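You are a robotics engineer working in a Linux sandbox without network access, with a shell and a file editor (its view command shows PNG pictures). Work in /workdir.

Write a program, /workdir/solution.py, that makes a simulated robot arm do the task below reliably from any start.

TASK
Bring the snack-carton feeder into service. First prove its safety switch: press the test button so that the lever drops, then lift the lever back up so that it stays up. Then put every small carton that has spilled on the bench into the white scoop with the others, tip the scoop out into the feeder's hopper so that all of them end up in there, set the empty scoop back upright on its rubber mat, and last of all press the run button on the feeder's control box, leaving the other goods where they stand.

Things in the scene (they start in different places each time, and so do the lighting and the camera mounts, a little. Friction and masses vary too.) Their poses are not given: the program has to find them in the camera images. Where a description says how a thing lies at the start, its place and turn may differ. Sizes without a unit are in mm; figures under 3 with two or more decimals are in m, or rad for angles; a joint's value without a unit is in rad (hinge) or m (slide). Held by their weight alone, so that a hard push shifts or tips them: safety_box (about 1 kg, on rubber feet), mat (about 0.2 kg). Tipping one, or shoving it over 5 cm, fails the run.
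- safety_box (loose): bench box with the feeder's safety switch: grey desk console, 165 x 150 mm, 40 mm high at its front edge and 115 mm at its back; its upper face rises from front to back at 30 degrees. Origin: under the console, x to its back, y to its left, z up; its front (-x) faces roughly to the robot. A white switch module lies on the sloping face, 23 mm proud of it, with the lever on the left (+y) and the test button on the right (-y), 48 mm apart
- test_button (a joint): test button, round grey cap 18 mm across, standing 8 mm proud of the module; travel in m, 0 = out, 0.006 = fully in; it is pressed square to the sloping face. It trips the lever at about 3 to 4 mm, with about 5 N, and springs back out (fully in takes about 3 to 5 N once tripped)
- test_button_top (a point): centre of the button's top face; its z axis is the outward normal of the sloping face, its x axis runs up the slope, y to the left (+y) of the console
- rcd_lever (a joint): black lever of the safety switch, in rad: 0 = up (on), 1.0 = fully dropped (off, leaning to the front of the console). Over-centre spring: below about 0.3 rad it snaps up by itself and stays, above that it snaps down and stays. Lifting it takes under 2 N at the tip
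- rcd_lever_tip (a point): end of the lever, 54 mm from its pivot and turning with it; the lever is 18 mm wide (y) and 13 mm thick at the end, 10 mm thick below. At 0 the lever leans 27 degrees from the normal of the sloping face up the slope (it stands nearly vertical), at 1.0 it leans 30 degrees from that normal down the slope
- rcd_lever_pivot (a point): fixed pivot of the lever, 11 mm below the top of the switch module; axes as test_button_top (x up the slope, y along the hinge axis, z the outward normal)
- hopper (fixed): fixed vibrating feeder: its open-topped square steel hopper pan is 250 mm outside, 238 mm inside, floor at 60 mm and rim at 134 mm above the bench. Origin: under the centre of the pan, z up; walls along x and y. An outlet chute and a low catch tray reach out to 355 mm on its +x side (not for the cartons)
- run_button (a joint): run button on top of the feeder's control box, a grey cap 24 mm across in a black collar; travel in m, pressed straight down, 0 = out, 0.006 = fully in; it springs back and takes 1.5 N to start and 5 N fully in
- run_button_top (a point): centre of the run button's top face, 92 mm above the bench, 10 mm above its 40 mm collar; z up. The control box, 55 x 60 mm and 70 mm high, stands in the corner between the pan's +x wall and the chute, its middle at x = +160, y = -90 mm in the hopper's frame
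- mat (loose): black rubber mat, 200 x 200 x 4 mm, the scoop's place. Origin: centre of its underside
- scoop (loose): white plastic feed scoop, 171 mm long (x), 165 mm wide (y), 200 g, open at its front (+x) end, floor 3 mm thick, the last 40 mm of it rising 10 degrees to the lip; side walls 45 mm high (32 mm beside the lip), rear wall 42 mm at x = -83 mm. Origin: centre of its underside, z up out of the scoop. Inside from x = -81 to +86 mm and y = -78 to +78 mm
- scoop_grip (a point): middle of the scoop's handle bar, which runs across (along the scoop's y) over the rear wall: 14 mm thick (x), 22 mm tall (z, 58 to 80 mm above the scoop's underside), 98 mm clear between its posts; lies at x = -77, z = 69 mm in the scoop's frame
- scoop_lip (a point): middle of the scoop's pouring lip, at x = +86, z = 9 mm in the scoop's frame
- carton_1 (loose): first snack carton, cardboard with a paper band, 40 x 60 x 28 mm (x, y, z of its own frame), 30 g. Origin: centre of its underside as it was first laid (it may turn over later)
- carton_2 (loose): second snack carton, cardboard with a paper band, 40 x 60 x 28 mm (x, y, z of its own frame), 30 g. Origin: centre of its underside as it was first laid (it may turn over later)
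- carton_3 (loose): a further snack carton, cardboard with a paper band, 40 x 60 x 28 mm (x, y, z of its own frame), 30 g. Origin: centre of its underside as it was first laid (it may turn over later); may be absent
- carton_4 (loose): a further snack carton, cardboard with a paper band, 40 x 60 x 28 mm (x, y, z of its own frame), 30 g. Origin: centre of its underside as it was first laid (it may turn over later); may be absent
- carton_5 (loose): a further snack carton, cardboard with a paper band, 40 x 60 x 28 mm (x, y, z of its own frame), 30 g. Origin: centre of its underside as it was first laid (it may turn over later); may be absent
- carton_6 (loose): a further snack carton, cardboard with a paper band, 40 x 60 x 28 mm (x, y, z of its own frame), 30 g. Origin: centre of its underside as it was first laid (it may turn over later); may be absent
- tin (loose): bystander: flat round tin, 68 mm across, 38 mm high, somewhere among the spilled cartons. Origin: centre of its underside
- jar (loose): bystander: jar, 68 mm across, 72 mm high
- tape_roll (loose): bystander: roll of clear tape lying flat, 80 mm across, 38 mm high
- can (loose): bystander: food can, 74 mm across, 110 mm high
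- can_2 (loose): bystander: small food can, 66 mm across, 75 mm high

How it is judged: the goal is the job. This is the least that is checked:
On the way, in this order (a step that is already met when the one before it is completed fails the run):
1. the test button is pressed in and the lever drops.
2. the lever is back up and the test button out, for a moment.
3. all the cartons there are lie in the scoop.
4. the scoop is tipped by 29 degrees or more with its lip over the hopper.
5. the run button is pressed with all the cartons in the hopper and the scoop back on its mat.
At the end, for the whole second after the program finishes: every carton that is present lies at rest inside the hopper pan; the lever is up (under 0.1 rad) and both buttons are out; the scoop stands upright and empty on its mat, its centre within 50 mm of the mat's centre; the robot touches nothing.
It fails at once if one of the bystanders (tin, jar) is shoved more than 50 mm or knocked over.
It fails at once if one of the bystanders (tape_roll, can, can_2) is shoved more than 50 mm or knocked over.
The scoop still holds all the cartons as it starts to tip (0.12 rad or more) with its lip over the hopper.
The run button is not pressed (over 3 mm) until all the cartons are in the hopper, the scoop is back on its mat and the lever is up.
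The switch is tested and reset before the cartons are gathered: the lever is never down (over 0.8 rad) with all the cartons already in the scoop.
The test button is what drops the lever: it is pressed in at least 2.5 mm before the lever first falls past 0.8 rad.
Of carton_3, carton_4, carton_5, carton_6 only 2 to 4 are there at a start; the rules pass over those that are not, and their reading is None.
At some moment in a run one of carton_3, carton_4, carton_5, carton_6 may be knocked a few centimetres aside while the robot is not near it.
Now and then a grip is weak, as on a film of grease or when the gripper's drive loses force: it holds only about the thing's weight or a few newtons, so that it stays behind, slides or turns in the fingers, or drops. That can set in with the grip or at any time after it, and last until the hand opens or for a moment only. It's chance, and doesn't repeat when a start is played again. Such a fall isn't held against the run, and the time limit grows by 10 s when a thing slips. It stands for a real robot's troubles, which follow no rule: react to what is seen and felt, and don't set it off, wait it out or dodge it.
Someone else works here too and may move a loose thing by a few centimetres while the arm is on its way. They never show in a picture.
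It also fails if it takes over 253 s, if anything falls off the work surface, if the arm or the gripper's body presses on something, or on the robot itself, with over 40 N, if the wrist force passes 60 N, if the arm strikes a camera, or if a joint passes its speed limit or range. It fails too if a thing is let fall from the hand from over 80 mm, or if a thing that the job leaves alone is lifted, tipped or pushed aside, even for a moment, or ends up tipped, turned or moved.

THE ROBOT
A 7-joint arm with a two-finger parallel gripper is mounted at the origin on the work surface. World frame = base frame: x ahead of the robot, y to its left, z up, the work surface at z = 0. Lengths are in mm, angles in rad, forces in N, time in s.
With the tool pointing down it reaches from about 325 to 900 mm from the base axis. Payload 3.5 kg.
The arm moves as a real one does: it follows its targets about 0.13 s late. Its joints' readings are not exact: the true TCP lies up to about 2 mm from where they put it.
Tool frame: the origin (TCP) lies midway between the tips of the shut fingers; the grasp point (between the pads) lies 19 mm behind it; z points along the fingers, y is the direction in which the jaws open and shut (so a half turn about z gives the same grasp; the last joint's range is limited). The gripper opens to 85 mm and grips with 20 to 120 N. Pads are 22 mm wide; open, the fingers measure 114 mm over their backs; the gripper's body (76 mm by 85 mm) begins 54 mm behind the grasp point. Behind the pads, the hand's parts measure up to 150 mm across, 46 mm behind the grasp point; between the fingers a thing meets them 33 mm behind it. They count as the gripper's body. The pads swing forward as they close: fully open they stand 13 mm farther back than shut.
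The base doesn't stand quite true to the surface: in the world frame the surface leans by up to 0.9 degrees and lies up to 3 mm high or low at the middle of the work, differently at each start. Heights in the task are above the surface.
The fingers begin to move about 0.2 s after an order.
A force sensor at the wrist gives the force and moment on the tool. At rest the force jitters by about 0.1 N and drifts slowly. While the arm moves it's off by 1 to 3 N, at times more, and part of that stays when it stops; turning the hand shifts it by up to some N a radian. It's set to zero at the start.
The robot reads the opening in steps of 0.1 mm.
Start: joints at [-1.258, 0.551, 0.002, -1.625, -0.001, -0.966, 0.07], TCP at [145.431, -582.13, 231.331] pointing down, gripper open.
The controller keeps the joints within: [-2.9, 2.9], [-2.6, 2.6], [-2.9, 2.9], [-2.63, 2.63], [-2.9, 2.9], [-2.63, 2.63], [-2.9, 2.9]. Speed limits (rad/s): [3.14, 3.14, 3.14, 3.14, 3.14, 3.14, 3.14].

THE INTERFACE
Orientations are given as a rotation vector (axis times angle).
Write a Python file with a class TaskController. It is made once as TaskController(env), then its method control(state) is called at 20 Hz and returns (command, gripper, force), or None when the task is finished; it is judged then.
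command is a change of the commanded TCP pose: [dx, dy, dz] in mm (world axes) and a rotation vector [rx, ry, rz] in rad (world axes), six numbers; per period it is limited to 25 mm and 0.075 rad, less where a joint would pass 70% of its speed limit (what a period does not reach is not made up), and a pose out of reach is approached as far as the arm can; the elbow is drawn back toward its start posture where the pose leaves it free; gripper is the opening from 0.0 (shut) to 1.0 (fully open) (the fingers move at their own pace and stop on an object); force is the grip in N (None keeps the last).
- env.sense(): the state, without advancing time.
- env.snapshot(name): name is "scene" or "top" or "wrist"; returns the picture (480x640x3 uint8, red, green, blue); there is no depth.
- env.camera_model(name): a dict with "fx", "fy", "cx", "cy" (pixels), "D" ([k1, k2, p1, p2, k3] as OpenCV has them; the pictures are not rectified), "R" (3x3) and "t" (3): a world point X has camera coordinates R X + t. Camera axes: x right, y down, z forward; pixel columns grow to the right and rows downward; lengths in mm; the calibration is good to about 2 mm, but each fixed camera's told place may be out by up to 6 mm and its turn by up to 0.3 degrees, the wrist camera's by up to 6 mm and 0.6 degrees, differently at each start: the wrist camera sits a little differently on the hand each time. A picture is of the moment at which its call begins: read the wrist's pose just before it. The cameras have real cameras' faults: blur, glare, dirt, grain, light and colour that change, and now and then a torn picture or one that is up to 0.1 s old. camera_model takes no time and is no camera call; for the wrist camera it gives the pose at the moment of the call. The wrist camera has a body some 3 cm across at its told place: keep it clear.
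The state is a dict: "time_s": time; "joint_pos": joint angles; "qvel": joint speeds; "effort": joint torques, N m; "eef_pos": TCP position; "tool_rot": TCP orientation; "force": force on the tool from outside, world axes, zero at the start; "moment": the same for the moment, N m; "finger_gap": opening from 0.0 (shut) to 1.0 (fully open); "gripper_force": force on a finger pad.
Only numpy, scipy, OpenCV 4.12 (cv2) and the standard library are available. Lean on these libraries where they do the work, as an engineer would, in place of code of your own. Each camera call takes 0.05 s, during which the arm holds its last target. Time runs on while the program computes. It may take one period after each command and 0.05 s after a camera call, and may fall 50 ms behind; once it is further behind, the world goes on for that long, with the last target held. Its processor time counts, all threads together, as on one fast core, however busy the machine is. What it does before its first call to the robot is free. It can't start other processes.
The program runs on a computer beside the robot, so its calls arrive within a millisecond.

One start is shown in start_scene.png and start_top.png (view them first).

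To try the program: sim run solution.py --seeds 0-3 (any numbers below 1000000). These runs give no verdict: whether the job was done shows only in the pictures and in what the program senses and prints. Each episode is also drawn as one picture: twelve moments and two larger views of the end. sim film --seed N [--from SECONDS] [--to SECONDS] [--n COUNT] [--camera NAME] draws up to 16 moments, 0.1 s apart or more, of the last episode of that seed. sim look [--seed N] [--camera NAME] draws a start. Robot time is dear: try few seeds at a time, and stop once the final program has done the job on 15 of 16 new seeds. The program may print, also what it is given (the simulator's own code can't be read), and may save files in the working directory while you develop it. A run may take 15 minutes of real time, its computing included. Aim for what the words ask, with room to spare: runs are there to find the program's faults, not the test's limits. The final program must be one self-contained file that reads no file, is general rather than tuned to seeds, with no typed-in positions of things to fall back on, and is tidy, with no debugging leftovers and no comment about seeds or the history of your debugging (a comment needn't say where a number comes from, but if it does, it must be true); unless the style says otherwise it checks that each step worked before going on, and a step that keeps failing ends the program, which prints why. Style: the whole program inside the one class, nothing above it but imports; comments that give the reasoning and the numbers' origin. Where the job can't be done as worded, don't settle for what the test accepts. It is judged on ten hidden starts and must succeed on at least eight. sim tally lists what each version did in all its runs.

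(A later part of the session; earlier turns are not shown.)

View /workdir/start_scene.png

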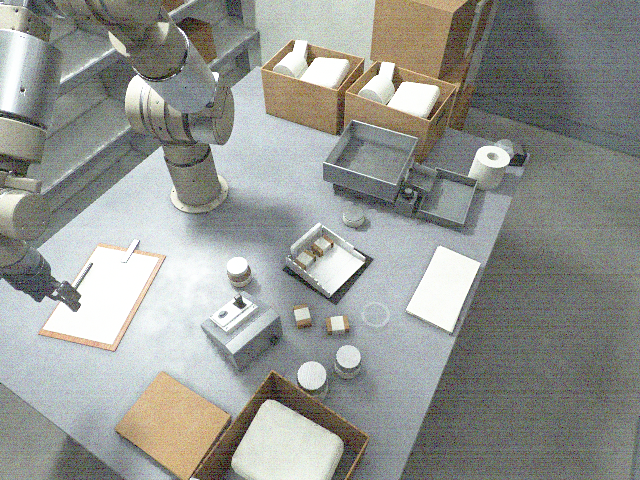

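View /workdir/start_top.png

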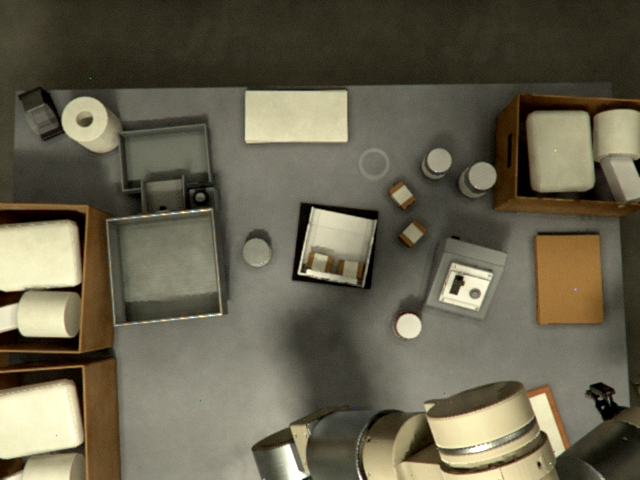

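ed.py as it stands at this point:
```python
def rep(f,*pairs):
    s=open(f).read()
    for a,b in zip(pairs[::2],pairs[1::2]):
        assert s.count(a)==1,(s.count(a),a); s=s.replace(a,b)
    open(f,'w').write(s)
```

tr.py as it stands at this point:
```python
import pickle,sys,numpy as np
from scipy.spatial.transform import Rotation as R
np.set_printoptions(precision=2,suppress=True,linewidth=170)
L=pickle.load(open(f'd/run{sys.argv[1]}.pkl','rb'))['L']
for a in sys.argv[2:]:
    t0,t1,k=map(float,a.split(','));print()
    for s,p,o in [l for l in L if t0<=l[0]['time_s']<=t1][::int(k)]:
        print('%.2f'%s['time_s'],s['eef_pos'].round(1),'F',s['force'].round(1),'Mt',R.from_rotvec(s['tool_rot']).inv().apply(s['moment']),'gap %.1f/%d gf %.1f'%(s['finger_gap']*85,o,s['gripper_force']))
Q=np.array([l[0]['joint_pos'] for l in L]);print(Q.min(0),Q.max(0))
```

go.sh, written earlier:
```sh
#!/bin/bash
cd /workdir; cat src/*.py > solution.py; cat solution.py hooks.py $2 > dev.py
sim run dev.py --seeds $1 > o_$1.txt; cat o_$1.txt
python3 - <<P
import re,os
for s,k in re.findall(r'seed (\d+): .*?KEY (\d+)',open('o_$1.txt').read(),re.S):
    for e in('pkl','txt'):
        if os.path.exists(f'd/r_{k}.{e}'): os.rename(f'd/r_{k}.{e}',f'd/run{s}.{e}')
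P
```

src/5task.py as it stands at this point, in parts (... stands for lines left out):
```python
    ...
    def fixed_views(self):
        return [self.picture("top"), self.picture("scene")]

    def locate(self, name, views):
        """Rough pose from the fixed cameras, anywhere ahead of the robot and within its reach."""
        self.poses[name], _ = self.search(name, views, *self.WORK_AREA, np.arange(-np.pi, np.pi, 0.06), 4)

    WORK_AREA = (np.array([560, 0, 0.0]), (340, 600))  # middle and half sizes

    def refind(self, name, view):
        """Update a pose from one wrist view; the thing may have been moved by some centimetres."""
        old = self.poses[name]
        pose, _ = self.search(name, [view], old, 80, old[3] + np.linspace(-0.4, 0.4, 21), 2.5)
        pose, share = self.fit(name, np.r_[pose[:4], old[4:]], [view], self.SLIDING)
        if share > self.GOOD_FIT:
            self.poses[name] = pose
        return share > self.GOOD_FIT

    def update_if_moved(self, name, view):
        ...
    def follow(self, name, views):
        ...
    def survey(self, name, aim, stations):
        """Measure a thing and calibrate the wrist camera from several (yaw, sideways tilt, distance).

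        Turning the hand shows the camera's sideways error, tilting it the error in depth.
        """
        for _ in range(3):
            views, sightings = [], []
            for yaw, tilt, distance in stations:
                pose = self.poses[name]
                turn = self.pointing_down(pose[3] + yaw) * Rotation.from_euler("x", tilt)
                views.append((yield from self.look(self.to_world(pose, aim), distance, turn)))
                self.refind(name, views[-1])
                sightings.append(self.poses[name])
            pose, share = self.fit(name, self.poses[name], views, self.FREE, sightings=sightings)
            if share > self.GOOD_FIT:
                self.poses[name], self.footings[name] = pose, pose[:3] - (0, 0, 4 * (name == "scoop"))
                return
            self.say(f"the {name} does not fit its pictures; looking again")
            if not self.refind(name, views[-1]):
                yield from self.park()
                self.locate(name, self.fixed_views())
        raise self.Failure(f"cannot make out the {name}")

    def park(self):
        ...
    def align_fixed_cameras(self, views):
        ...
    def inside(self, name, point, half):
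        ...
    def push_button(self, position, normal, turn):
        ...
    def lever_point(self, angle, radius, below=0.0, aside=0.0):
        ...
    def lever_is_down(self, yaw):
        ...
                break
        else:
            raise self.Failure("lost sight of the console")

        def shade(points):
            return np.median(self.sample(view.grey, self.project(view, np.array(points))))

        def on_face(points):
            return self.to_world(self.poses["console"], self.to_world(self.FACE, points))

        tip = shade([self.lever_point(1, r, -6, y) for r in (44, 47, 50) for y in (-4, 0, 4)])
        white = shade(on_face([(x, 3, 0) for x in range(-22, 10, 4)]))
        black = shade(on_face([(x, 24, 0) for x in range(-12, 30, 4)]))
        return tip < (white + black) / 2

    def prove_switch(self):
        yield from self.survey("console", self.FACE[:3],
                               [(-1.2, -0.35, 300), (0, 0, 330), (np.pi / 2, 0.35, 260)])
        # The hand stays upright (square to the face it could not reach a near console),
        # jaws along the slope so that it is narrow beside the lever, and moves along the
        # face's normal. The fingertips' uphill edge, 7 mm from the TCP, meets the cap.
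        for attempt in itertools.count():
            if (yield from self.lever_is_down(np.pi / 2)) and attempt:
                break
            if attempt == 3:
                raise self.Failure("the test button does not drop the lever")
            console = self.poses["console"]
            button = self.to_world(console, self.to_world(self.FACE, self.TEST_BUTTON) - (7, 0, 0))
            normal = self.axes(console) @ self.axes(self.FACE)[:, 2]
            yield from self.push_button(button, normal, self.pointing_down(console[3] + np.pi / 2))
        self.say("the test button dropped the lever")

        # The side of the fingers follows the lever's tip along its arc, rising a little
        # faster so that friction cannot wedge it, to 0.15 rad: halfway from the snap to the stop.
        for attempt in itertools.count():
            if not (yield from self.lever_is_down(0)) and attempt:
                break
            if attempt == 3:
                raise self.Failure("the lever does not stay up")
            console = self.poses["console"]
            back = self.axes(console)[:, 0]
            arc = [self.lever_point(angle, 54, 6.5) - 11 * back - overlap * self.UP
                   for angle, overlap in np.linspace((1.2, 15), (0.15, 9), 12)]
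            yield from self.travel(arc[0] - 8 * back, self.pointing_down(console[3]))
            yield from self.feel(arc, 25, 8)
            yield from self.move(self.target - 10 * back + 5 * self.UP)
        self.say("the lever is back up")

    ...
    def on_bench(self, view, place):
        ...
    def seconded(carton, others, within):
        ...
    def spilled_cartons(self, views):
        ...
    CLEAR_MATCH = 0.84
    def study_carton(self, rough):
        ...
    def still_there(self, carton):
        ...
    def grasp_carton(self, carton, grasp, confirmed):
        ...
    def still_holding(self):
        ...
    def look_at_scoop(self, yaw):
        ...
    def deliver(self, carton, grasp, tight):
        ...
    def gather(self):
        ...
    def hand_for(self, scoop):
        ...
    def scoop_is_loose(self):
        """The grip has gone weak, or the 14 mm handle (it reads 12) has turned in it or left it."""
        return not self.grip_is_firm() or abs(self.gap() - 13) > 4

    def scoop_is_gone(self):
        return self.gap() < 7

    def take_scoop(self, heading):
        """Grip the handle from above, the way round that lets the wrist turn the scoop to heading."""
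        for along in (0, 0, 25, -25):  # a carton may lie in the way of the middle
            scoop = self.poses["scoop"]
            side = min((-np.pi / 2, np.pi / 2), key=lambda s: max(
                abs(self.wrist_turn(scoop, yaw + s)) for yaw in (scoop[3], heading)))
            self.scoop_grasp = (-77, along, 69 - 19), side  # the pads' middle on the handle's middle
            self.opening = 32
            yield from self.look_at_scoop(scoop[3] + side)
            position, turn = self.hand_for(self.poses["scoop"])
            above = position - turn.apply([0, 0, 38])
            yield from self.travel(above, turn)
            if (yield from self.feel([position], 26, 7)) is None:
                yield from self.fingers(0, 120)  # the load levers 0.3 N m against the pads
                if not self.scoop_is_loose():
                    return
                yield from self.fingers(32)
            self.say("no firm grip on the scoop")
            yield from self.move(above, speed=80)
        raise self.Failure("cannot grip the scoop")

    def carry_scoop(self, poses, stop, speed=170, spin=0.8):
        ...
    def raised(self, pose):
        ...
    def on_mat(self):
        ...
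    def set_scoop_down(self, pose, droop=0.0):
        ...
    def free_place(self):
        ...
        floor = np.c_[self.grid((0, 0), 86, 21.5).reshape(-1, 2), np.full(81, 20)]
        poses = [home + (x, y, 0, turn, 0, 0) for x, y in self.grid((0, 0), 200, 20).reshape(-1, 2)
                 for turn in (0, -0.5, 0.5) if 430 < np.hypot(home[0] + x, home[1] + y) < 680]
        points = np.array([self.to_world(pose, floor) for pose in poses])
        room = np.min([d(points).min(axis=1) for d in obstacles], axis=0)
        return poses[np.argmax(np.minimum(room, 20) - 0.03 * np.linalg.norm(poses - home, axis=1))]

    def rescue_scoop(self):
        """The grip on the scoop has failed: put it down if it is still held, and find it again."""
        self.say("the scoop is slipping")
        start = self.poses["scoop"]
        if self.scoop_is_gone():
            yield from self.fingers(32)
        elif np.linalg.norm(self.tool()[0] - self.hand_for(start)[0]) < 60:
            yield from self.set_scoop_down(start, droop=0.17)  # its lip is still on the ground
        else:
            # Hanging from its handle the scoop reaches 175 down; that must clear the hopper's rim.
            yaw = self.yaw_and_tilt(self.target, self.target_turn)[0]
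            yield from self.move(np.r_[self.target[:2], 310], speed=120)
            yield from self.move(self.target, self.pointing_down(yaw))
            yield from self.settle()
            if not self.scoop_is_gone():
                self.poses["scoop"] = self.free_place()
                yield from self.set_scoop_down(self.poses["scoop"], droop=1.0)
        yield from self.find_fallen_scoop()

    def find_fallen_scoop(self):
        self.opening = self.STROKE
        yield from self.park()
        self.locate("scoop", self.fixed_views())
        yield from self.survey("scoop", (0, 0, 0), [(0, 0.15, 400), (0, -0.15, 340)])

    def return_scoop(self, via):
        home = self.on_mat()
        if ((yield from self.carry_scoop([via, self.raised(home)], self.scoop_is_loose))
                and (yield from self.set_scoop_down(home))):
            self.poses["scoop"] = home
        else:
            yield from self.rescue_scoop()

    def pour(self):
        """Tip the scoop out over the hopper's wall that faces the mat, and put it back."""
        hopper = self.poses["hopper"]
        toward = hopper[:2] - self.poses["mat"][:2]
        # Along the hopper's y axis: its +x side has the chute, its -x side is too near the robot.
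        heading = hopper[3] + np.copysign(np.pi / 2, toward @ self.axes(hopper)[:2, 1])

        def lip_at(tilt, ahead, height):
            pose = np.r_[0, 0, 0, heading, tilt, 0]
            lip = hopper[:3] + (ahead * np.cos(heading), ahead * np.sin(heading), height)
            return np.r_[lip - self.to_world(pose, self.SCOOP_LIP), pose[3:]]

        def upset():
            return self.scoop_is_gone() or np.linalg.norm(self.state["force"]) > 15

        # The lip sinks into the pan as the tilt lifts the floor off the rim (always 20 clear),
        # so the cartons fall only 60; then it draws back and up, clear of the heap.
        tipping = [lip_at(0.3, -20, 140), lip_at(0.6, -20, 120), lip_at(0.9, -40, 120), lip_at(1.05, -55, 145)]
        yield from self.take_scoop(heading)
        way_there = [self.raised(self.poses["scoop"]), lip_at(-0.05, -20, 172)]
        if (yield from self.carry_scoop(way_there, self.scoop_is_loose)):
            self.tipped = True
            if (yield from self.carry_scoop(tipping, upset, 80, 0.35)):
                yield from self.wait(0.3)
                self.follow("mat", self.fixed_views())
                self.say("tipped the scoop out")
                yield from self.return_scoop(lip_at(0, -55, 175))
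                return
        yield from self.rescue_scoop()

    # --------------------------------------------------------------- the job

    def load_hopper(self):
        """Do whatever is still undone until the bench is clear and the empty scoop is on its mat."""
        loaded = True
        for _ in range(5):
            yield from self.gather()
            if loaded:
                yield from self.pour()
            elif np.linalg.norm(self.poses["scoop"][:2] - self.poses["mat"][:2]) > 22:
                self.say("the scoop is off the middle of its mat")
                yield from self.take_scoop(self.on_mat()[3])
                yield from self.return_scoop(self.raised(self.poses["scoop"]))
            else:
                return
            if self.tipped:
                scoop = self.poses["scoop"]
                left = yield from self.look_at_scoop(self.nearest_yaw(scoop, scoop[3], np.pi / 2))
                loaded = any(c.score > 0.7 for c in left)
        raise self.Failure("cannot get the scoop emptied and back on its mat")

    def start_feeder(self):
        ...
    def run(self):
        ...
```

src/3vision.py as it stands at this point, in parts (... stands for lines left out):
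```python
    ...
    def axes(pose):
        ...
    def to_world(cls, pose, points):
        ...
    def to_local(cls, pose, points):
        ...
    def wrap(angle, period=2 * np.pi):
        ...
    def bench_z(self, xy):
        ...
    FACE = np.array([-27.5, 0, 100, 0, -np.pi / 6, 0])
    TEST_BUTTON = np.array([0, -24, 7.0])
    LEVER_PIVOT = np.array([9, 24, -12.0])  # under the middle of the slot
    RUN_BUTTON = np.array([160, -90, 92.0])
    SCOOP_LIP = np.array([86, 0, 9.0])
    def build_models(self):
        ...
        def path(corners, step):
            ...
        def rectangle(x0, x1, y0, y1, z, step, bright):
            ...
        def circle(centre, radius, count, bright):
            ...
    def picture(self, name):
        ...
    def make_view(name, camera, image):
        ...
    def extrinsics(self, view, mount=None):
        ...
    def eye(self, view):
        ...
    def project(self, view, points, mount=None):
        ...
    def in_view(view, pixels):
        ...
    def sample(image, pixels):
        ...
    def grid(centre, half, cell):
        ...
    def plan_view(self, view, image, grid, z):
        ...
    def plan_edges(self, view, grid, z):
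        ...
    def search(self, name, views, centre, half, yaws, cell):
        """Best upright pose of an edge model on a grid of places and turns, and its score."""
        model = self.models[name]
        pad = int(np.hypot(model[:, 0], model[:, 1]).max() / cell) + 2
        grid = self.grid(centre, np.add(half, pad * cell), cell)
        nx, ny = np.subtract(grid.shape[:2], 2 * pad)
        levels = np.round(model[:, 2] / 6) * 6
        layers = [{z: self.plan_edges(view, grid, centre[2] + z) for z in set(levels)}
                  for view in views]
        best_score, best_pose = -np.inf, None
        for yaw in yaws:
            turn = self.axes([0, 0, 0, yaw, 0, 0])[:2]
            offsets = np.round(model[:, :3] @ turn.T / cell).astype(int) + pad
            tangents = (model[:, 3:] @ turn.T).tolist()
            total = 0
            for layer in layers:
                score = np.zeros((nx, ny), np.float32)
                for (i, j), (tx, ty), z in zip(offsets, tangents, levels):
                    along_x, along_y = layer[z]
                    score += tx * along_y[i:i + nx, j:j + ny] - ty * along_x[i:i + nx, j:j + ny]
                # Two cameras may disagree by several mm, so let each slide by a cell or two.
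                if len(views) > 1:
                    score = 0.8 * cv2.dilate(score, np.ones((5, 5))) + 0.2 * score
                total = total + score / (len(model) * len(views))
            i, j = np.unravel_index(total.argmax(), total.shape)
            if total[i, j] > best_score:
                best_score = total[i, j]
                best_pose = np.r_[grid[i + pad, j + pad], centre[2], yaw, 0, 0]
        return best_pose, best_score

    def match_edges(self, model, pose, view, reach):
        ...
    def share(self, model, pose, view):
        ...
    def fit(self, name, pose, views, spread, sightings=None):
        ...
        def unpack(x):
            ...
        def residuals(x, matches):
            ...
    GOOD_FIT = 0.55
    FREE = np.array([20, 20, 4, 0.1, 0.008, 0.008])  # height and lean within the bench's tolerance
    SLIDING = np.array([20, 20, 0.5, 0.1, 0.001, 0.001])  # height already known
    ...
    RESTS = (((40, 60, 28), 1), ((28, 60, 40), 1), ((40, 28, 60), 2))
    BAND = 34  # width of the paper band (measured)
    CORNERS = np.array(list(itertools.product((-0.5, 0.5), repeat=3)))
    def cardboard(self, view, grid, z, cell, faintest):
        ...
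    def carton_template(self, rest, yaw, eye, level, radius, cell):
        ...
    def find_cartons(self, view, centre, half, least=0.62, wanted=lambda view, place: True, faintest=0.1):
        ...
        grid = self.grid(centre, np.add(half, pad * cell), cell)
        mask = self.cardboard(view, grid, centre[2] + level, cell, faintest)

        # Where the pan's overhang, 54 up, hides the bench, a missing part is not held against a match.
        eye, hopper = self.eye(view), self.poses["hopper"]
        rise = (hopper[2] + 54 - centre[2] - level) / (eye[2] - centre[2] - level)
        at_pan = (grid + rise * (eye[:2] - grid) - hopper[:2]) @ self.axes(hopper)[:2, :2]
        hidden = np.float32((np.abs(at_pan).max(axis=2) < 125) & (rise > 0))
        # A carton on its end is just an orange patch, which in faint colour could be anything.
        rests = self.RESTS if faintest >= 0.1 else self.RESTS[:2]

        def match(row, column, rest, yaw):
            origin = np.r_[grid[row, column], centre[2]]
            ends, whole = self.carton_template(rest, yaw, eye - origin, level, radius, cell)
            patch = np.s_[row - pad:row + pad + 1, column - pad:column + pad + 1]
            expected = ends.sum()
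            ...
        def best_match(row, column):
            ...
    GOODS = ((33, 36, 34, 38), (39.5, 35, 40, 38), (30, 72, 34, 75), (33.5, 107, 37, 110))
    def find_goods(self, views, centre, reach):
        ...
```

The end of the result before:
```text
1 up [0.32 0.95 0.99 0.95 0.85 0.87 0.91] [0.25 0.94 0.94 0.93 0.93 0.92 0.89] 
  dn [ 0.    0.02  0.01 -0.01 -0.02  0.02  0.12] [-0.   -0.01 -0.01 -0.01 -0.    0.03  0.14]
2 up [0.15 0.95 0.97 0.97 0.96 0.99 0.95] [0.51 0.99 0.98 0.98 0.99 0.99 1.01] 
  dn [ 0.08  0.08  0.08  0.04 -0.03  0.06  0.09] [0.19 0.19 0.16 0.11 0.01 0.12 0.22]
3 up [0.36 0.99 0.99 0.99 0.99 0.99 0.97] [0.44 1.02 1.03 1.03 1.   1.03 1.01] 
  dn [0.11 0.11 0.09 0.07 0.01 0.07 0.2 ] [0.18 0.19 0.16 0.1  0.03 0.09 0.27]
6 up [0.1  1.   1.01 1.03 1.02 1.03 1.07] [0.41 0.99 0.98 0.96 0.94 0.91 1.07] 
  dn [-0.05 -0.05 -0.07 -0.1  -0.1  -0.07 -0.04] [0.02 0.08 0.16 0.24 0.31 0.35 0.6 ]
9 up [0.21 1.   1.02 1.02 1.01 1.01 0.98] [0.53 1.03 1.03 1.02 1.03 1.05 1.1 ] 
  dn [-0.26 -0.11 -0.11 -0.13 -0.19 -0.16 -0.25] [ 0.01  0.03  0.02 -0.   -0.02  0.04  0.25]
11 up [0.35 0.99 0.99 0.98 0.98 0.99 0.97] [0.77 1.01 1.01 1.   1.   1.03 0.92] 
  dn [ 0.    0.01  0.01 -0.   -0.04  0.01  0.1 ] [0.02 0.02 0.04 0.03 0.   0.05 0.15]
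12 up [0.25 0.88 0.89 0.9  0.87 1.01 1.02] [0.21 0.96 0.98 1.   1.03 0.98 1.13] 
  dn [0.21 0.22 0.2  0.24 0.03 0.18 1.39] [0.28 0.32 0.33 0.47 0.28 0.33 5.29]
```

```bash
cd /workdir; python3 - <<'E'
from ed import rep
s=open('src/5task.py').read()
a=s.index("        def on_face(points)");b=s.index("    def prove_switch")
s=s[:a]+'''        # Where a dropped lever would be, on a scale from the black slot (0) to the white strip
        # beside it (1), which has the same steps and shade: about 1 when up, under 0.4 when down.
        slot = self.to_world(self.FACE, [(x, 24, 0) for x in range(-12, 32, 4)])
        black = shade(self.to_world(self.poses["console"], slot))
        lever, beside = (np.array([shade([self.lever_point(1, radius, -6, y) for y in across])
                                   for radius in range(35, 48, 2)]) - black
                         for across in ((-4, 0, 4), (-16, -19, -22)))
        return np.median(lever / np.maximum(beside, 1)) < 0.68

'''+s[b:]
a=s.index("    def rescue_scoop");b=s.index("    def pour(")
s=s[:a]+'''    def rescue_scoop(self):
        """The grip on the scoop has failed aloft: put it down if it is still held, and find it again."""
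        self.say("the scoop has dropped" if self.scoop_is_gone() else "the scoop is slipping")
        if not self.scoop_is_gone():
            # Hanging from its handle the scoop reaches 175 down; that must clear the hopper's rim.
            yaw = self.yaw_and_tilt(self.target, self.target_turn)[0]
            yield from self.move(np.r_[self.target[:2], 310], speed=120)
            yield from self.move(self.target, self.pointing_down(yaw))
            yield from self.settle()
        if not self.scoop_is_gone():
            place = self.free_place()
            yield from self.set_scoop_down(place, droop=1.0 if self.scoop_is_loose() else 0.2)
        yield from self.fingers(32)
        yield from self.park()
        self.locate("scoop", self.fixed_views())
        yield from self.measure_fallen_scoop()

    def measure_fallen_scoop(self):
        """Fit the scoop to two wrist views, starting from several leans: it may lie across something."""
        rough = self.poses["scoop"]
        turn = self.pointing_down(self.nearest_yaw(rough, rough[3], np.pi / 2))
        views = []
        for aside in (-45, 45):
            views.append((yield from self.look(rough[:3] + turn.apply([0, aside, 0]), 440, turn)))
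        fits = []
        for pitch, roll in itertools.product((0, -0.25, 0.25, -0.5, 0.5), (0, -0.25, 0.25)):
            lean = np.array([0, 0, 85 * (np.sin(abs(pitch)) + np.sin(abs(roll))), 0, pitch, roll])
            pose, _ = self.search("scoop", views, rough + lean, 60, rough[3] + np.linspace(-0.3, 0.3, 11), 3)
            fits.append(self.fit("scoop", pose, views, np.array([20, 20, 20, 0.2, 0.2, 0.2])))
        pose, share = max(fits, key=lambda fit: fit[1])
        if share < self.GOOD_FIT:
            raise self.Failure("the scoop has fallen over or cannot be found")
        self.poses["scoop"] = pose

    def lift_scoop(self, heading):
        """Grip the scoop and raise it. Returns False if it slipped and the bench must be looked over."""
        load = 0
        for _ in range(4):
            count = yield from self.take_scoop(heading, load)
            if count < load:
                return False
            load, start = count, self.poses["scoop"]
            if (yield from self.carry_scoop([self.raised(start)], self.scoop_is_loose, 130)):
                return True
            if self.scoop_is_gone() or self.tool()[0][2] - self.hand_for(start)[0][2] > 50:
                yield from self.rescue_scoop()
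                return False
            self.say("the grip on the scoop is weak; gripping again")
            yield from self.set_scoop_down(start, droop=0.17)
        raise self.Failure("the scoop keeps slipping")

    def return_scoop(self, *via):
        home = self.on_mat()
        if ((yield from self.carry_scoop([*via, self.raised(home)], self.scoop_is_loose))
                and (yield from self.set_scoop_down(home))):
            self.poses["scoop"] = home
        else:
            yield from self.rescue_scoop()

'''+s[b:]
open('src/5task.py','w').write(s)
rep('src/5task.py','''    def take_scoop(self, heading):
        """Grip the handle from above, the way round that lets the wrist turn the scoop to heading."""''','''    def take_scoop(self, heading, load):
        """Grip the handle from above, the way round that lets the wrist turn the scoop to heading.

        Returns the number of cartons in it; with fewer than load it is left standing.
        """''','''            yield from self.look_at_scoop(scoop[3] + side)
''','''            count = sum(c.score > 0.7 for c in (yield from self.look_at_scoop(scoop[3] + side)))
            if count < load:
                return count
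''','''                if not self.scoop_is_loose():
                    return
''','''                if not self.scoop_is_loose():
                    return count
''','''        yield from self.take_scoop(heading)
        way_there = [self.raised(self.poses["scoop"]), lip_at(-0.05, -20, 172)]
        if (yield from self.carry_scoop(way_there, self.scoop_is_loose)):''','''        if not (yield from self.lift_scoop(heading)):
            return
        if (yield from self.carry_scoop([lip_at(-0.05, -20, 172)], self.scoop_is_loose)):''',
'''                yield from self.take_scoop(self.on_mat()[3])
                yield from self.return_scoop(self.raised(self.poses["scoop"]))
''','''                if (yield from self.lift_scoop(self.on_mat()[3])):
                    yield from self.return_scoop()
''',"def refind(self, name, view):","def refind(self, name, view, spread=SLIDING):","np.r_[pose[:4], old[4:]], [view], self.SLIDING)","pose, [view], spread)","                self.refind(name, views[-1])\n","                self.refind(name, views[-1], self.FREE)\n",
'''np.arange(-np.pi, np.pi, 0.06), 4)
''','''np.arange(-np.pi, np.pi, 0.06), 4)
        self.poses[name][2] = self.bench_z(self.poses[name])
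''')
rep('src/3vision.py','''        """Best upright pose of an edge model on a grid of places and turns, and its score."""
        model = self.models[name]
''','''        """Best pose of an edge model, and its score, on a grid of places and turns about a pose."""
        lean = self.axes(np.r_[0, 0, 0, 0, centre[4:]])
        model = (self.models[name].reshape(-1, 3) @ lean.T).reshape(-1, 6)
''',"np.r_[grid[i + pad, j + pad], centre[2], yaw, 0, 0]","np.r_[grid[i + pad, j + pad], centre[2], yaw, centre[4:]]")
rep('src/5task.py',"np.array([560, 0, 0.0])","np.array([560.0, 0, 0, 0, 0, 0])")
E
cat > h_slip.py <<'E'
_B2=TaskController
class TaskController(_B2):
    MODE={'05272544':(1,0.9,17,99),'05359493':(1,0.9,40,0.5),'05304071':(1,0.7,17,0.4)}
    def prove_switch(s):
        yield from s.survey("console", s.FACE[:3],[(-1.2, -0.35, 300), (0, 0, 330), (np.pi / 2, 0.35, 260)])
    def gather(s):
        if hasattr(s,'n'): yield from super().gather()
        else: s.n=0; s.t0=None
    def carry_scoop(s,*a,**k):
        if s.n==s.MODE[s.key][0]: s.t0=s.state['time_s']+s.MODE[s.key][1]
        s.n+=1
        return (yield from super().carry_scoop(*a,**k))
    def control(s,st):
        r=super().control(st)
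        if r and getattr(s,'t0',None):
            m=s.MODE[s.key]
            if r[1]>0: s.t0=None
            elif s.t0<st['time_s']<s.t0+m[3]: r=(r[0],m[2]/85,20)
        return r
E
./go.sh 11,2 h_slip.py; cut -c1-220 d/run11.txt | tail -n +10;  cut -c1-220 d/run2.txt | tail -n +10
```

```text
seed 11: ran (56.44 s, 7.24 s of it while the program computed)
  peaks (forces smoothed over 0.04 s; joint_speed as a share of its limit): {'wrist_N': 5.84, 'joint_speed': 0.46}; upsets: ['carton_6 knocked at 25.4 s']
  printed:
    KEY 05272544
     26.9 s: the scoop is slipping
     54.1 s: giving up: the scoop has fallen over or cannot be found
seed 2: ran (38.16 s, 5.06 s of it while the program computed)
  peaks (forces smoothed over 0.04 s; joint_speed as a share of its limit): {'wrist_N': 8.34, 'joint_speed': 0.51}
  printed:
    KEY 05359493
     27.4 s: the scoop is slipping
     35.7 s: giving up: the scoop has fallen over or cannot be found
seed 2 drawn, picture: /workdir/pics/film_28_2.png
seed 11 drawn, picture: /workdir/pics/film_28_11.png
2 run
 13.5   fit scoop [5, 6] [636.79  -7.56   0.72] [-0.8  -0.68  0.12] share 0.99 [0.78 6.67 1.49 0.15 0.52 0.09]
 15.6   fit hopper [7] [428.69 269.38 -10.29] [-6.88  0.1  -0.16] share 0.96
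 16.8   fit hopper [8] [429.48 270.54 -10.24] [-6.65  0.05 -0.1 ] share 0.98
 16.8   fit hopper [7, 8] [429.93 270.67  -8.82] [-6.67 -0.08  0.07] share 0.95 [0.33 5.85 2.6  0.03 0.6  0.15]
 19.6   fit scoop [9] [637.28  -7.51   1.04] [-0.77 -0.69  0.12] share 0.90
 19.6   cartons wrist 9 z5.0 ['592,30,0d h28:0.95', '588,-47,0d h28:0.91']
 24.1   feel None maxF 0.6
 24.6   fingers (0, 120) gap 12.2
 26.9   SAY the scoop is slipping
 28.9   search mat [10, 11] [632.79  -7.56  -3.28  -0.06] 0.85
 28.9   cartons top 10 z0.7 ['342,152,90d h60:0.94', '537,147,90d h60:0.93', '342,155,93d h28:0.87', '399,-183,152d h28:0.85', '532,210,90d h60:0.82', '349,50,92d h40:0.80', '412,52,92d h40:0.75', '504,32,135d h40:0.74',
 28.9   cartons scene 11 z0.7 ['502,40,135d h28:0.91', '402,-183,148d h28:0.90', '352,50,93d h40:0.85']
 28.9   cartons wrist 12 z0.7 ['401,-176,148d h28:0.95', '502,43,135d h28:0.93', '353,52,93d h40:0.75']
 28.9   goods ['567,-176 r34 z39:0.47', '583,170 r34 z76:0.34', '641,-254 r40 z39:0.31', '403,-182 r34 z39:0.30', '767,-308 r37 z111:0.28', '499,16 r34 z39:0.27']
 40.4   feel None maxF 1.1
 44.9   feel None maxF 0.6
 45.3   fingers (32,) gap 31.9
 46.4   fingers (32,) gap 31.9
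 48.9   search scoop [14, 15] [444.  320.    0.   -1.7] 0.48
 54.1   fit scoop [16, 17] [431.51 321.48 -26.25] [-96.08  -2.52  -3.72] share 0.29
 54.1   fit scoop [16, 17] [443.15 317.75  20.7 ] [-96.15  -1.8   -1.77] share 0.29
 54.1   fit scoop [16, 17] [444.21 320.59  17.25] [-96.74   0.33   1.12] share 0.29
 54.1   fit scoop [16, 17] [439.16 287.11  42.68] [-84.45 -44.15 -15.  ] share 0.34
 54.1   fit scoop [16, 17] [457.88 272.49  32.34] [-95.51 -13.28  -2.47] share 0.23
 54.1   fit scoop [16, 17] [445.23 300.96  44.62] [-96.65 -15.2    0.02] share 0.27
 54.1   fit scoop [16, 17] [443.31 323.88  13.87] [-96.6    2.42  -0.67] share 0.29
 54.1   fit scoop [16, 17] [428.8  340.21  44.07] [-95.32  17.11 -19.49] share 0.09
 54.1   fit scoop [16, 17] [473.57 329.97  24.3 ] [-94.55   9.25  18.22] share 0.26
 54.1   fit scoop [16, 17] [456.76 284.27  42.26] [-107.83  -41.69   12.65] share 0.37
 54.1   fit scoop [16, 17] [441.09 283.82  53.71] [-88.06 -33.12 -14.64] share 0.24
 54.1   fit scoop [16, 17] [455.09 281.74  57.99] [-105.72  -33.01   15.35] share 0.32
 54.1   fit scoop [16, 17] [445.26 352.98  48.22] [-96.82  27.32  -0.  ] share 0.21
 54.1   fit scoop [16, 17] [443.31 320.24  58.46] [-100.71   15.82  -16.55] share 0.29
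 54.1   fit scoop [16, 17] [453.38 270.11  64.72] [-92.8   22.63   8.56] share 0.21
 54.1   SAY giving up: the scoop has fallen over or cannot be found
 13.9   fit scoop [5, 6] [568.66  45.88   3.71] [-7.51 -0.1   0.32] share 1.00 [ 1.37  6.08  1.2   0.09  0.23 -0.02]
 15.9   fit hopper [7] [438.36 346.41  -3.2 ] [-8.11  0.12 -0.09] share 0.93
 17.1   fit hopper [8] [438.8  347.3   -0.94] [-8.21  0.17 -0.22] share 0.93
 17.1   fit hopper [7, 8] [438.95 347.46  -1.13] [-8.2   0.15  0.09] share 0.88 [ 1.39  5.75  1.73  0.05  0.22 -0.01]
 20.0   fit scoop [9] [568.65  45.24   3.71] [-7.48 -0.1   0.32] share 1.00
 20.0   cartons wrist 9 z7.7 ['524,90,-3d h28:0.92', '519,14,168d h28:0.91']
 24.5   feel None maxF 0.6
 25.0   fingers (0, 120) gap 12.1
 27.4   SAY the scoop is slipping
 29.8   fingers (32,) gap 31.9
 31.6   search scoop [11, 12] [688.   280.     0.    -0.02] 0.47
 35.7   fit scoop [13, 14] [699.27 302.56   3.13] [-8.72 -3.25 -1.45] share 0.29
 35.7   fit scoop [13, 14] [686.13 298.27  37.83] [ -6.82   1.38 -22.51] share 0.18
 35.7   fit scoop [13, 14] [649.15 317.44  12.33] [-11.78  -9.16   6.03] share 0.23
 35.7   fit scoop [13, 14] [645.9  310.97   4.89] [ -5.76 -28.79  -2.32] share 0.28
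 35.7   fit scoop [13, 14] [689.27 292.9   47.74] [ -3.78 -15.32 -15.25] share 0.15
 35.7   fit scoop [13, 14] [689.8  297.37  41.02] [ -9.25 -14.07  18.73] share 0.21
 35.7   fit scoop [13, 14] [628.84 316.37   2.84] [-6.   10.57 -8.82] share 0.28
 35.7   fit scoop [13, 14] [698.88 303.65  21.32] [-11.77   9.37  -9.21] share 0.27
 35.7   fit scoop [13, 14] [684.68 296.57  31.28] [-3.24 12.2  13.75] share 0.27
 35.7   fit scoop [13, 14] [658.7  302.16  61.7 ] [-12.03 -46.4    3.94] share 0.34
 35.7   fit scoop [13, 14] [669.76 332.48  71.21] [  4.06 -41.3  -12.51] share 0.34
 35.7   fit scoop [13, 14] [663.21 318.43  53.54] [-20.14 -36.57  12.75] share 0.39
 35.7   fit scoop [13, 14] [706.73 292.42  32.67] [-6.2  28.05  3.42] share 0.28
 35.7   fit scoop [13, 14] [694.34 295.31  42.18] [ -7.8   24.54 -13.29] share 0.16
 35.7   fit scoop [13, 14] [691.18 294.83  45.17] [-1.82 26.22 10.24] share 0.22
 35.7   SAY giving up: the scoop has fallen over or cannot be found
```

```bash
cd /workdir; sim film --seed 11 --from 26.6 --to 29.5 --n 12; sim film --seed 2 --from 27 --to 29.5 --n 8;  python3 tr.py 11 26.7,28,2; ls -t pics | head -3; python3 - <<'E'
import cv2,numpy as np,glob,os
f=sorted(glob.glob('pics/*'),key=os.path.getmtime)[-2:]+['pics/film_28_11.png','pics/film_28_2.png']
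I=[cv2.imread(x) for x in f];I[2]=I[2][675:];I[3]=I[3][675:]
cv2.imwrite('a.png',np.vstack([cv2.resize(i,None,fx=1200/i.shape[1],fy=1200/i.shape[1]) for i in I]))
E
```

View /workdir/a.png

```text
picture: /workdir/pics/part_0_11.png
picture: /workdir/pics/part_1_2.png

26.72 [488.8  36.4 195.9] F [ 0.2 -0.  -2.1] Mt [-0.14  0.01  0.  ] gap 12.2/0 gf 117.1
26.82 [476.8  43.9 196.1] F [ 0.5 -0.4 -2. ] Mt [-0.14  0.01 -0.01] gap 12.2/0 gf 117.1
26.92 [465.4  51.1 196.6] F [ 0.5 -4.  -3. ] Mt [-0.89  0.58 -0.03] gap 17.0/0 gf 2.5
27.02 [457.7  55.2 198. ] F [-0.2  0.7 -0.1] Mt [-0.03 -0.07 -0.  ] gap 17.0/0 gf 0.0
27.12 [456.4  56.4 202.1] F [-0.1  0.2 -0.4] Mt [-0.02 -0.03 -0.  ] gap 17.0/0 gf 0.0
27.22 [456.3  56.5 211.2] F [ 0.5 -0.8 -0.4] Mt [-0.03  0.01  0.01] gap 17.0/0 gf 0.0
27.32 [456.6  56.6 224.8] F [ 0.4 -0.5 -0.4] Mt [-0.02  0.01 -0.  ] gap 17.0/0 gf 0.0
27.42 [456.6  56.6 240.8] F [ 0.3  0.  -0.2] Mt [-0.02 -0.    0.  ] gap 17.0/0 gf 0.0
27.52 [456.7  56.6 257.8] F [-0.2 -0.2 -0.4] Mt [-0.02  0.   -0.  ] gap 17.0/0 gf 0.0
27.62 [456.8  56.6 274.5] F [ 0.7 -1.2  0.2] Mt [-0.03  0.01  0.  ] gap 17.0/0 gf 0.0
27.72 [456.9  56.6 289.5] F [-0.  -0.2  0.5] Mt [-0.02 -0.   -0.  ] gap 17.0/0 gf 0.0
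27.82 [456.9  56.6 301.3] F [ 0.1 -0.3  1. ] Mt [-0.03 -0.01 -0.  ] gap 17.0/0 gf 0.0
27.92 [456.9  56.8 308.2] F [ 0.3 -0.1  0.7] Mt [-0.02  0.01 -0.  ] gap 17.0/0 gf 0.0
[-1.26  0.21 -0.27 -2.08 -0.28 -1.49 -1.53] [ 0.87  0.8   0.4  -1.17  0.21 -0.52  2.44]
part_1_2.png
part_0_11.png
film_28_11.png
```

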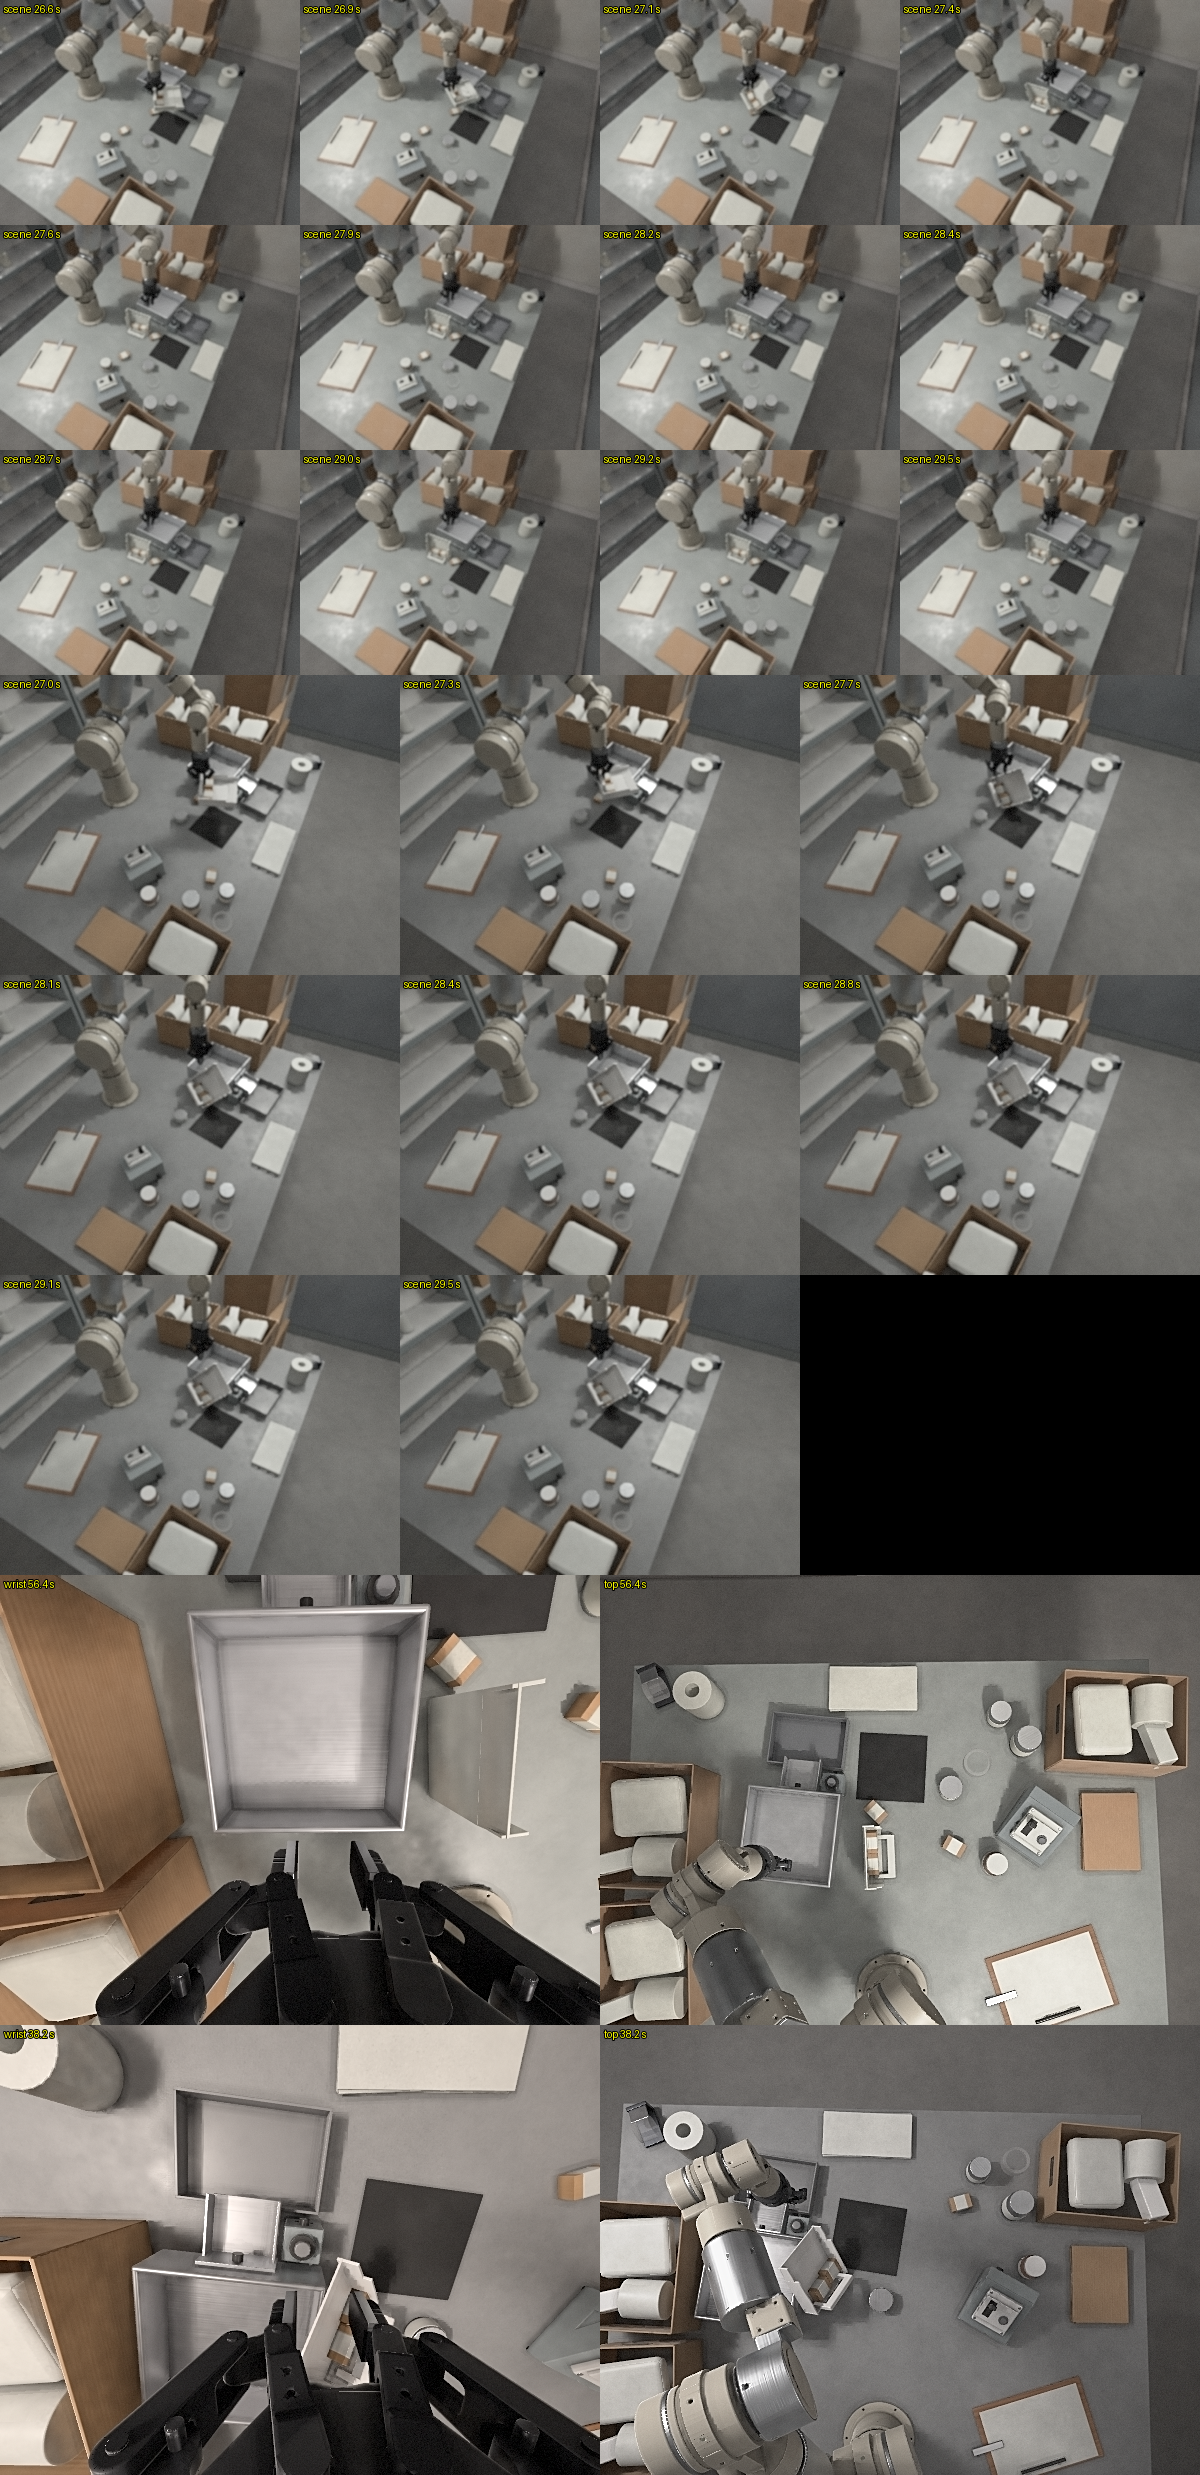

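```bash
cd /workdir; python3 - <<'E'
from ed import rep
rep('src/3vision.py',''' & (rise > 0))
''',''' & (rise > 0))
        mask *= 1 - hidden
''')
rep('h_slip.py',"(1,0.7,17,0.4)","(1,0.7,0,99)")
E
./go.sh 1 h_slip.py; cut -c1-160 d/run1.txt | tail -n +14 | grep -v "fit scoop \[1.,"; ./go.sh 20-23
```

```text
seed 1: ran (162.04 s, 15.14 s of it while the program computed)
  peaks (forces smoothed over 0.04 s; joint_speed as a share of its limit): {'wrist_N': 11.7, 'joint_speed': 0.48}; upsets: ['carton_4 knocked at 37.2 s']
  printed:
    KEY 05304071
     27.6 s: the scoop is slipping
     77.5 s: put a carton in the scoop
     96.0 s: put a carton in the scoop
    116.5 s: put a carton in the scoop
    137.9 s: tipped the scoop out
    152.8 s: bench and scoop are clear; about 5 cartons show in the hopper
    160.6 s: pressed the run button 6.4 mm in
seed 1 drawn, picture: /workdir/pics/film_29_1.png
1 run
 20.6   fit scoop [9] [623.87  55.38   1.34] [-2.79  0.08  0.09] share 0.85
 20.6   cartons wrist 9 z5.3 ['574,96,-7d h28:0.94', '577,19,-2d h28:0.93']
 25.1   feel None maxF 0.8
 25.5   fingers (0, 120) gap 12.2
 27.6   SAY the scoop is slipping
 29.6   search mat [10, 11] [625.36  55.98  -2.57  -0.01] 0.78
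 29.6   cartons top 10 z1.4 ['561,-202,15d h28:0.90', '653,-124,83d h28:0.88', '363,253,3d h28:0.86', '423,96,80d h28:0.86', '566,136,48d h28:0.75']
 29.6   cartons scene 11 z1.4 ['656,-129,83d h28:0.90', '426,98,83d h28:0.88', '563,-204,13d h28:0.88']
 29.6   cartons wrist 12 z1.4 ['446,239,43d h28:0.81', '541,110,45d h60:0.75', '572,143,47d h60:0.74']
 29.6   goods ['739,-246 r34 z76:0.76', '453,-162 r34 z39:0.72', '663,-128 r34 z39:0.38', '423,90 r34 z39:0.37', '569,-210 r34 z39:0.30', '619,368 r40 z39:0.26'
 41.0   feel None maxF 0.7
 44.3   feel [ 1.06 -0.47  9.28] maxF 5.1
 44.9   fingers (32,) gap 31.9
 45.9   fingers (32,) gap 31.9
 49.6   search scoop [14, 15] [664.   36.    0.   -0.5] 0.83
 56.7   search scoop [19, 20] [663.44  35.99   1.73  -0.54] 0.77
 56.7   search mat [19, 20] [625.36  59.98  -2.57  -0.01] 0.47
 56.7   cartons top 19 z-2.6 ['652,-125,83d h28:0.89', '560,-202,15d h28:0.88', '388,160,80d h28:0.87', '695,-515,28d h28:0.67']
 56.7   cartons scene 20 z-2.6 ['388,162,81d h28:0.91', '655,-125,83d h28:0.91', '562,-202,13d h28:0.89']
 61.1   cartons wrist 21 z-3.2 ['386,160,83d h28:0.90']
 61.1   cartons wrist 22 z-3.2 ['388,161,81d h28:0.91']
 61.1   goods ['386,153 r34 z35:0.32', '400,165 r34 z72:0.30']
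 61.1   grasp [387.5  161.     0.29] yaw 4.56 lean 0.00 w 60 open 80 room 29.0
 65.0   cartons wrist 23 z-3.2 ['388,161,82d h28:0.93']
 68.4   feel None maxF 0.8
 68.9   fingers (0, 30) gap 59.1
 72.4   fit scoop [24] [665.19  35.46   1.48] [-31.14  -0.03  -0.11] share 0.95
 72.4   cartons wrist 24 z5.5 ['641,94,145d h28:0.94', '608,26,150d h28:0.92']
 72.4   place [-4.98 41.92 42.52]
 76.6   feel None maxF 0.7
 77.0   fingers (65.12177985948477,) gap 65.1
 77.5   SAY put a carton in the scoop
 81.5   cartons wrist 25 z-2.1 ['654,-125,83d h28:0.93', '560,-200,13d h28:0.92']
 81.5   cartons wrist 26 z-2.1 ['654,-125,83d h28:0.95', '560,-202,13d h28:0.93']
 81.5   goods ['740,-243 r34 z73:0.80', '640,-273 r40 z36:0.52', '644,-279 r34 z36:0.52', '648,-257 r34 z73:0.50', '580,-189 r34 z73:0.40', '572,-195 r34 z36:0.
 81.5   grasp [ 653.5  -125.      5.02] yaw 6.16 lean 0.00 w 40 open 60 room 15.0
 84.0   cartons wrist 27 z-2.1 ['655,-125,81d h28:0.93']
 86.8   feel None maxF 0.8
 87.3   fingers (0, 30) gap 39.1
 90.7   fit scoop [28] [665.31  35.11   1.39] [-31.27  -0.02  -0.11] share 0.82
 90.7   cartons wrist 28 z5.4 ['682,70,142d h28:0.94', '607,26,152d h28:0.91', '641,94,143d h28:0.92']
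 90.7   place [ 10.   -42.02  14.12]
 95.1   feel None maxF 0.6
 95.6   fingers (45.115925058548,) gap 45.1
 96.0   SAY put a carton in the scoop
100.2   cartons wrist 29 z-2.1 ['561,-202,13d h28:0.94']
100.2   cartons wrist 30 z-2.1 ['561,-202,13d h28:0.95']
100.2   goods ['453,-160 r34 z36:0.78', '637,-264 r34 z73:0.56', '639,-274 r40 z36:0.53', '647,-278 r34 z36:0.52', '727,-238 r34 z73:0.43', '731,-244 r40 z36:0.
100.2   grasp [ 561.   -202.5     5.03] yaw 1.80 lean 0.00 w 40 open 60 room 22.3
103.9   cartons wrist 31 z-2.1 ['561,-202,13d h28:0.95']
107.2   feel None maxF 0.8
107.8   fingers (0, 30) gap 39.1
110.7   fit scoop [32] [665.61  34.97   1.25] [-31.18  -0.01  -0.11] share 0.89
110.7   cartons wrist 32 z5.3 ['642,93,145d h28:0.93', '681,69,141d h28:0.94', '652,-6,148d h28:0.92', '604,27,148d h28:0.92']
110.7   place [52.   41.99 14.8 ]
115.6   feel None maxF 0.7
116.0   fingers (45.115925058548,) gap 45.1
116.5   SAY put a carton in the scoop
119.5   search scoop [34, 35] [665.61  34.97   1.25  -0.54] 0.73
119.5   search mat [34, 35] [625.36  57.98  -2.57  -0.01] 0.54
119.5   cartons top 34 z-2.6 ['302,458,12d h60:0.71', '682,128,174d h28:0.65']
119.5   cartons scene 35 z-2.6 []
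125.3   fit scoop [36] [665.74  35.34   1.19] [-31.13  -0.01  -0.11] share 0.91
125.3   cartons wrist 36 z5.2 ['654,-5,150d h28:0.95', '606,28,148d h28:0.93', '730,44,150d h28:0.93', '642,94,145d h28:0.91', '681,70,141d h28:0.93']
130.1   feel None maxF 0.7
130.6   fingers (0, 120) gap 12.2
137.9   search mat [37, 38] [625.36  57.98  -2.57  -0.01] 0.87
137.9   SAY tipped the scoop out
145.2   feel [ 0.41 -0.26  7.67] maxF 12.5
145.7   fingers (32,) gap 31.9
148.4   fit scoop [39] [625.1   56.32   1.39] [-2.51  0.   -0.  ] share 0.80
148.4   cartons wrist 39 z5.4 []
151.2   search scoop [41, 42] [625.1   56.32   1.39  -0.04] 0.78
151.2   search mat [41, 42] [625.36  55.98  -2.57  -0.01] 0.78
151.2   cartons top 41 z-2.6 []
151.2   cartons scene 42 z-2.6 []
152.8   cartons wrist 43 z55.7 ['489,448,87d h28:0.89', '468,380,70d h28:0.88', '397,389,95d h28:0.85', '388,433,88d h40:0.82', '417,454,85d h28:0.77']
152.8   SAY bench and scoop are clear; about 5 cartons show in the hopper
155.5   fit cap [44] [439.57 351.96  -4.32] [-3.68  0.41  0.01] share 0.75
159.4   feel [0.06 0.08 8.01] maxF 10.1
160.6   SAY pressed the run button 6.4 mm in
seed 20: ran (165.58 s, 14.38 s of it while the program computed)
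  peaks (forces smoothed over 0.04 s; joint_speed as a share of its limit): {'wrist_N': 12.3, 'joint_speed': 0.51}; upsets: ['carton_3 was moved 26 mm at 13.2 s']
  printed:
    KEY 05159954
     18.7 s: the test button dropped the lever
     28.3 s: the lever is back up
     58.4 s: put a carton in the scoop
     80.7 s: put a carton in the scoop
    101.3 s: put a carton in the scoop
    120.0 s: put a carton in the scoop
    140.8 s: tipped the scoop out
    155.4 s: bench and scoop are clear; about 4 cartons show in the hopper
    164.2 s: pressed the run button 6.3 mm in
seed 21: ran (124.82 s, 14.72 s of it while the program computed)
  peaks (forces smoothed over 0.04 s; joint_speed as a share of its limit): {'wrist_N': 12.79, 'joint_speed': 0.5}; upsets: ['carton_3 knocked at 37.6 s']
  printed:
    KEY 05471670
     18.6 s: the test button dropped the lever
     28.2 s: the lever is back up
     59.4 s: put a carton in the scoop
     79.1 s: put a carton in the scoop
     99.1 s: tipped the scoop out
    115.9 s: bench and scoop are clear; about 4 cartons show in the hopper
    123.4 s: pressed the run button 6.4 mm in
seed 22: ran (139.17 s, 14.92 s of it while the program computed)
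  peaks (forces smoothed over 0.04 s; joint_speed as a share of its limit): {'wrist_N': 13.1, 'joint_speed': 0.48}
  printed:
    KEY 05273756
     18.6 s: the test button dropped the lever
     28.0 s: the lever is back up
     58.0 s: put a carton in the scoop
     78.2 s: put a carton in the scoop
    112.7 s: tipped the scoop out
    128.8 s: bench and scoop are clear; about 4 cartons show in the hopper
    137.9 s: pressed the run button 6.5 mm in
seed 23: ran (163.75 s, 18.2 s of it while the program computed)
  peaks (forces smoothed over 0.04 s; joint_speed as a share of its limit): {'wrist_N': 12.77, 'joint_speed': 0.6}; upsets: ['carton_6 knocked at 30.6 s', 'carton_3 was moved 27 mm at 31.4 s']
  printed:
    KEY 05126339
     19.2 s: the test button dropped the lever
     28.6 s: the lever is back up
     60.3 s: put a carton in the scoop
     78.0 s: put a carton in the scoop
     98.6 s: put a carton in the scoop
    118.6 s: put a carton in the scoop
    138.9 s: tipped the scoop out
    154.8 s: bench and scoop are clear; about 4 cartons show in the hopper
    162.4 s: pressed the run button 6.5 mm in
seed 20 drawn, picture: /workdir/pics/film_33_20.png
seed 21 drawn, picture: /workdir/pics/film_33_21.png
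seed 22 drawn, picture: /workdir/pics/film_33_22.png
seed 23 drawn, picture: /workdir/pics/film_33_23.png
4 run
```

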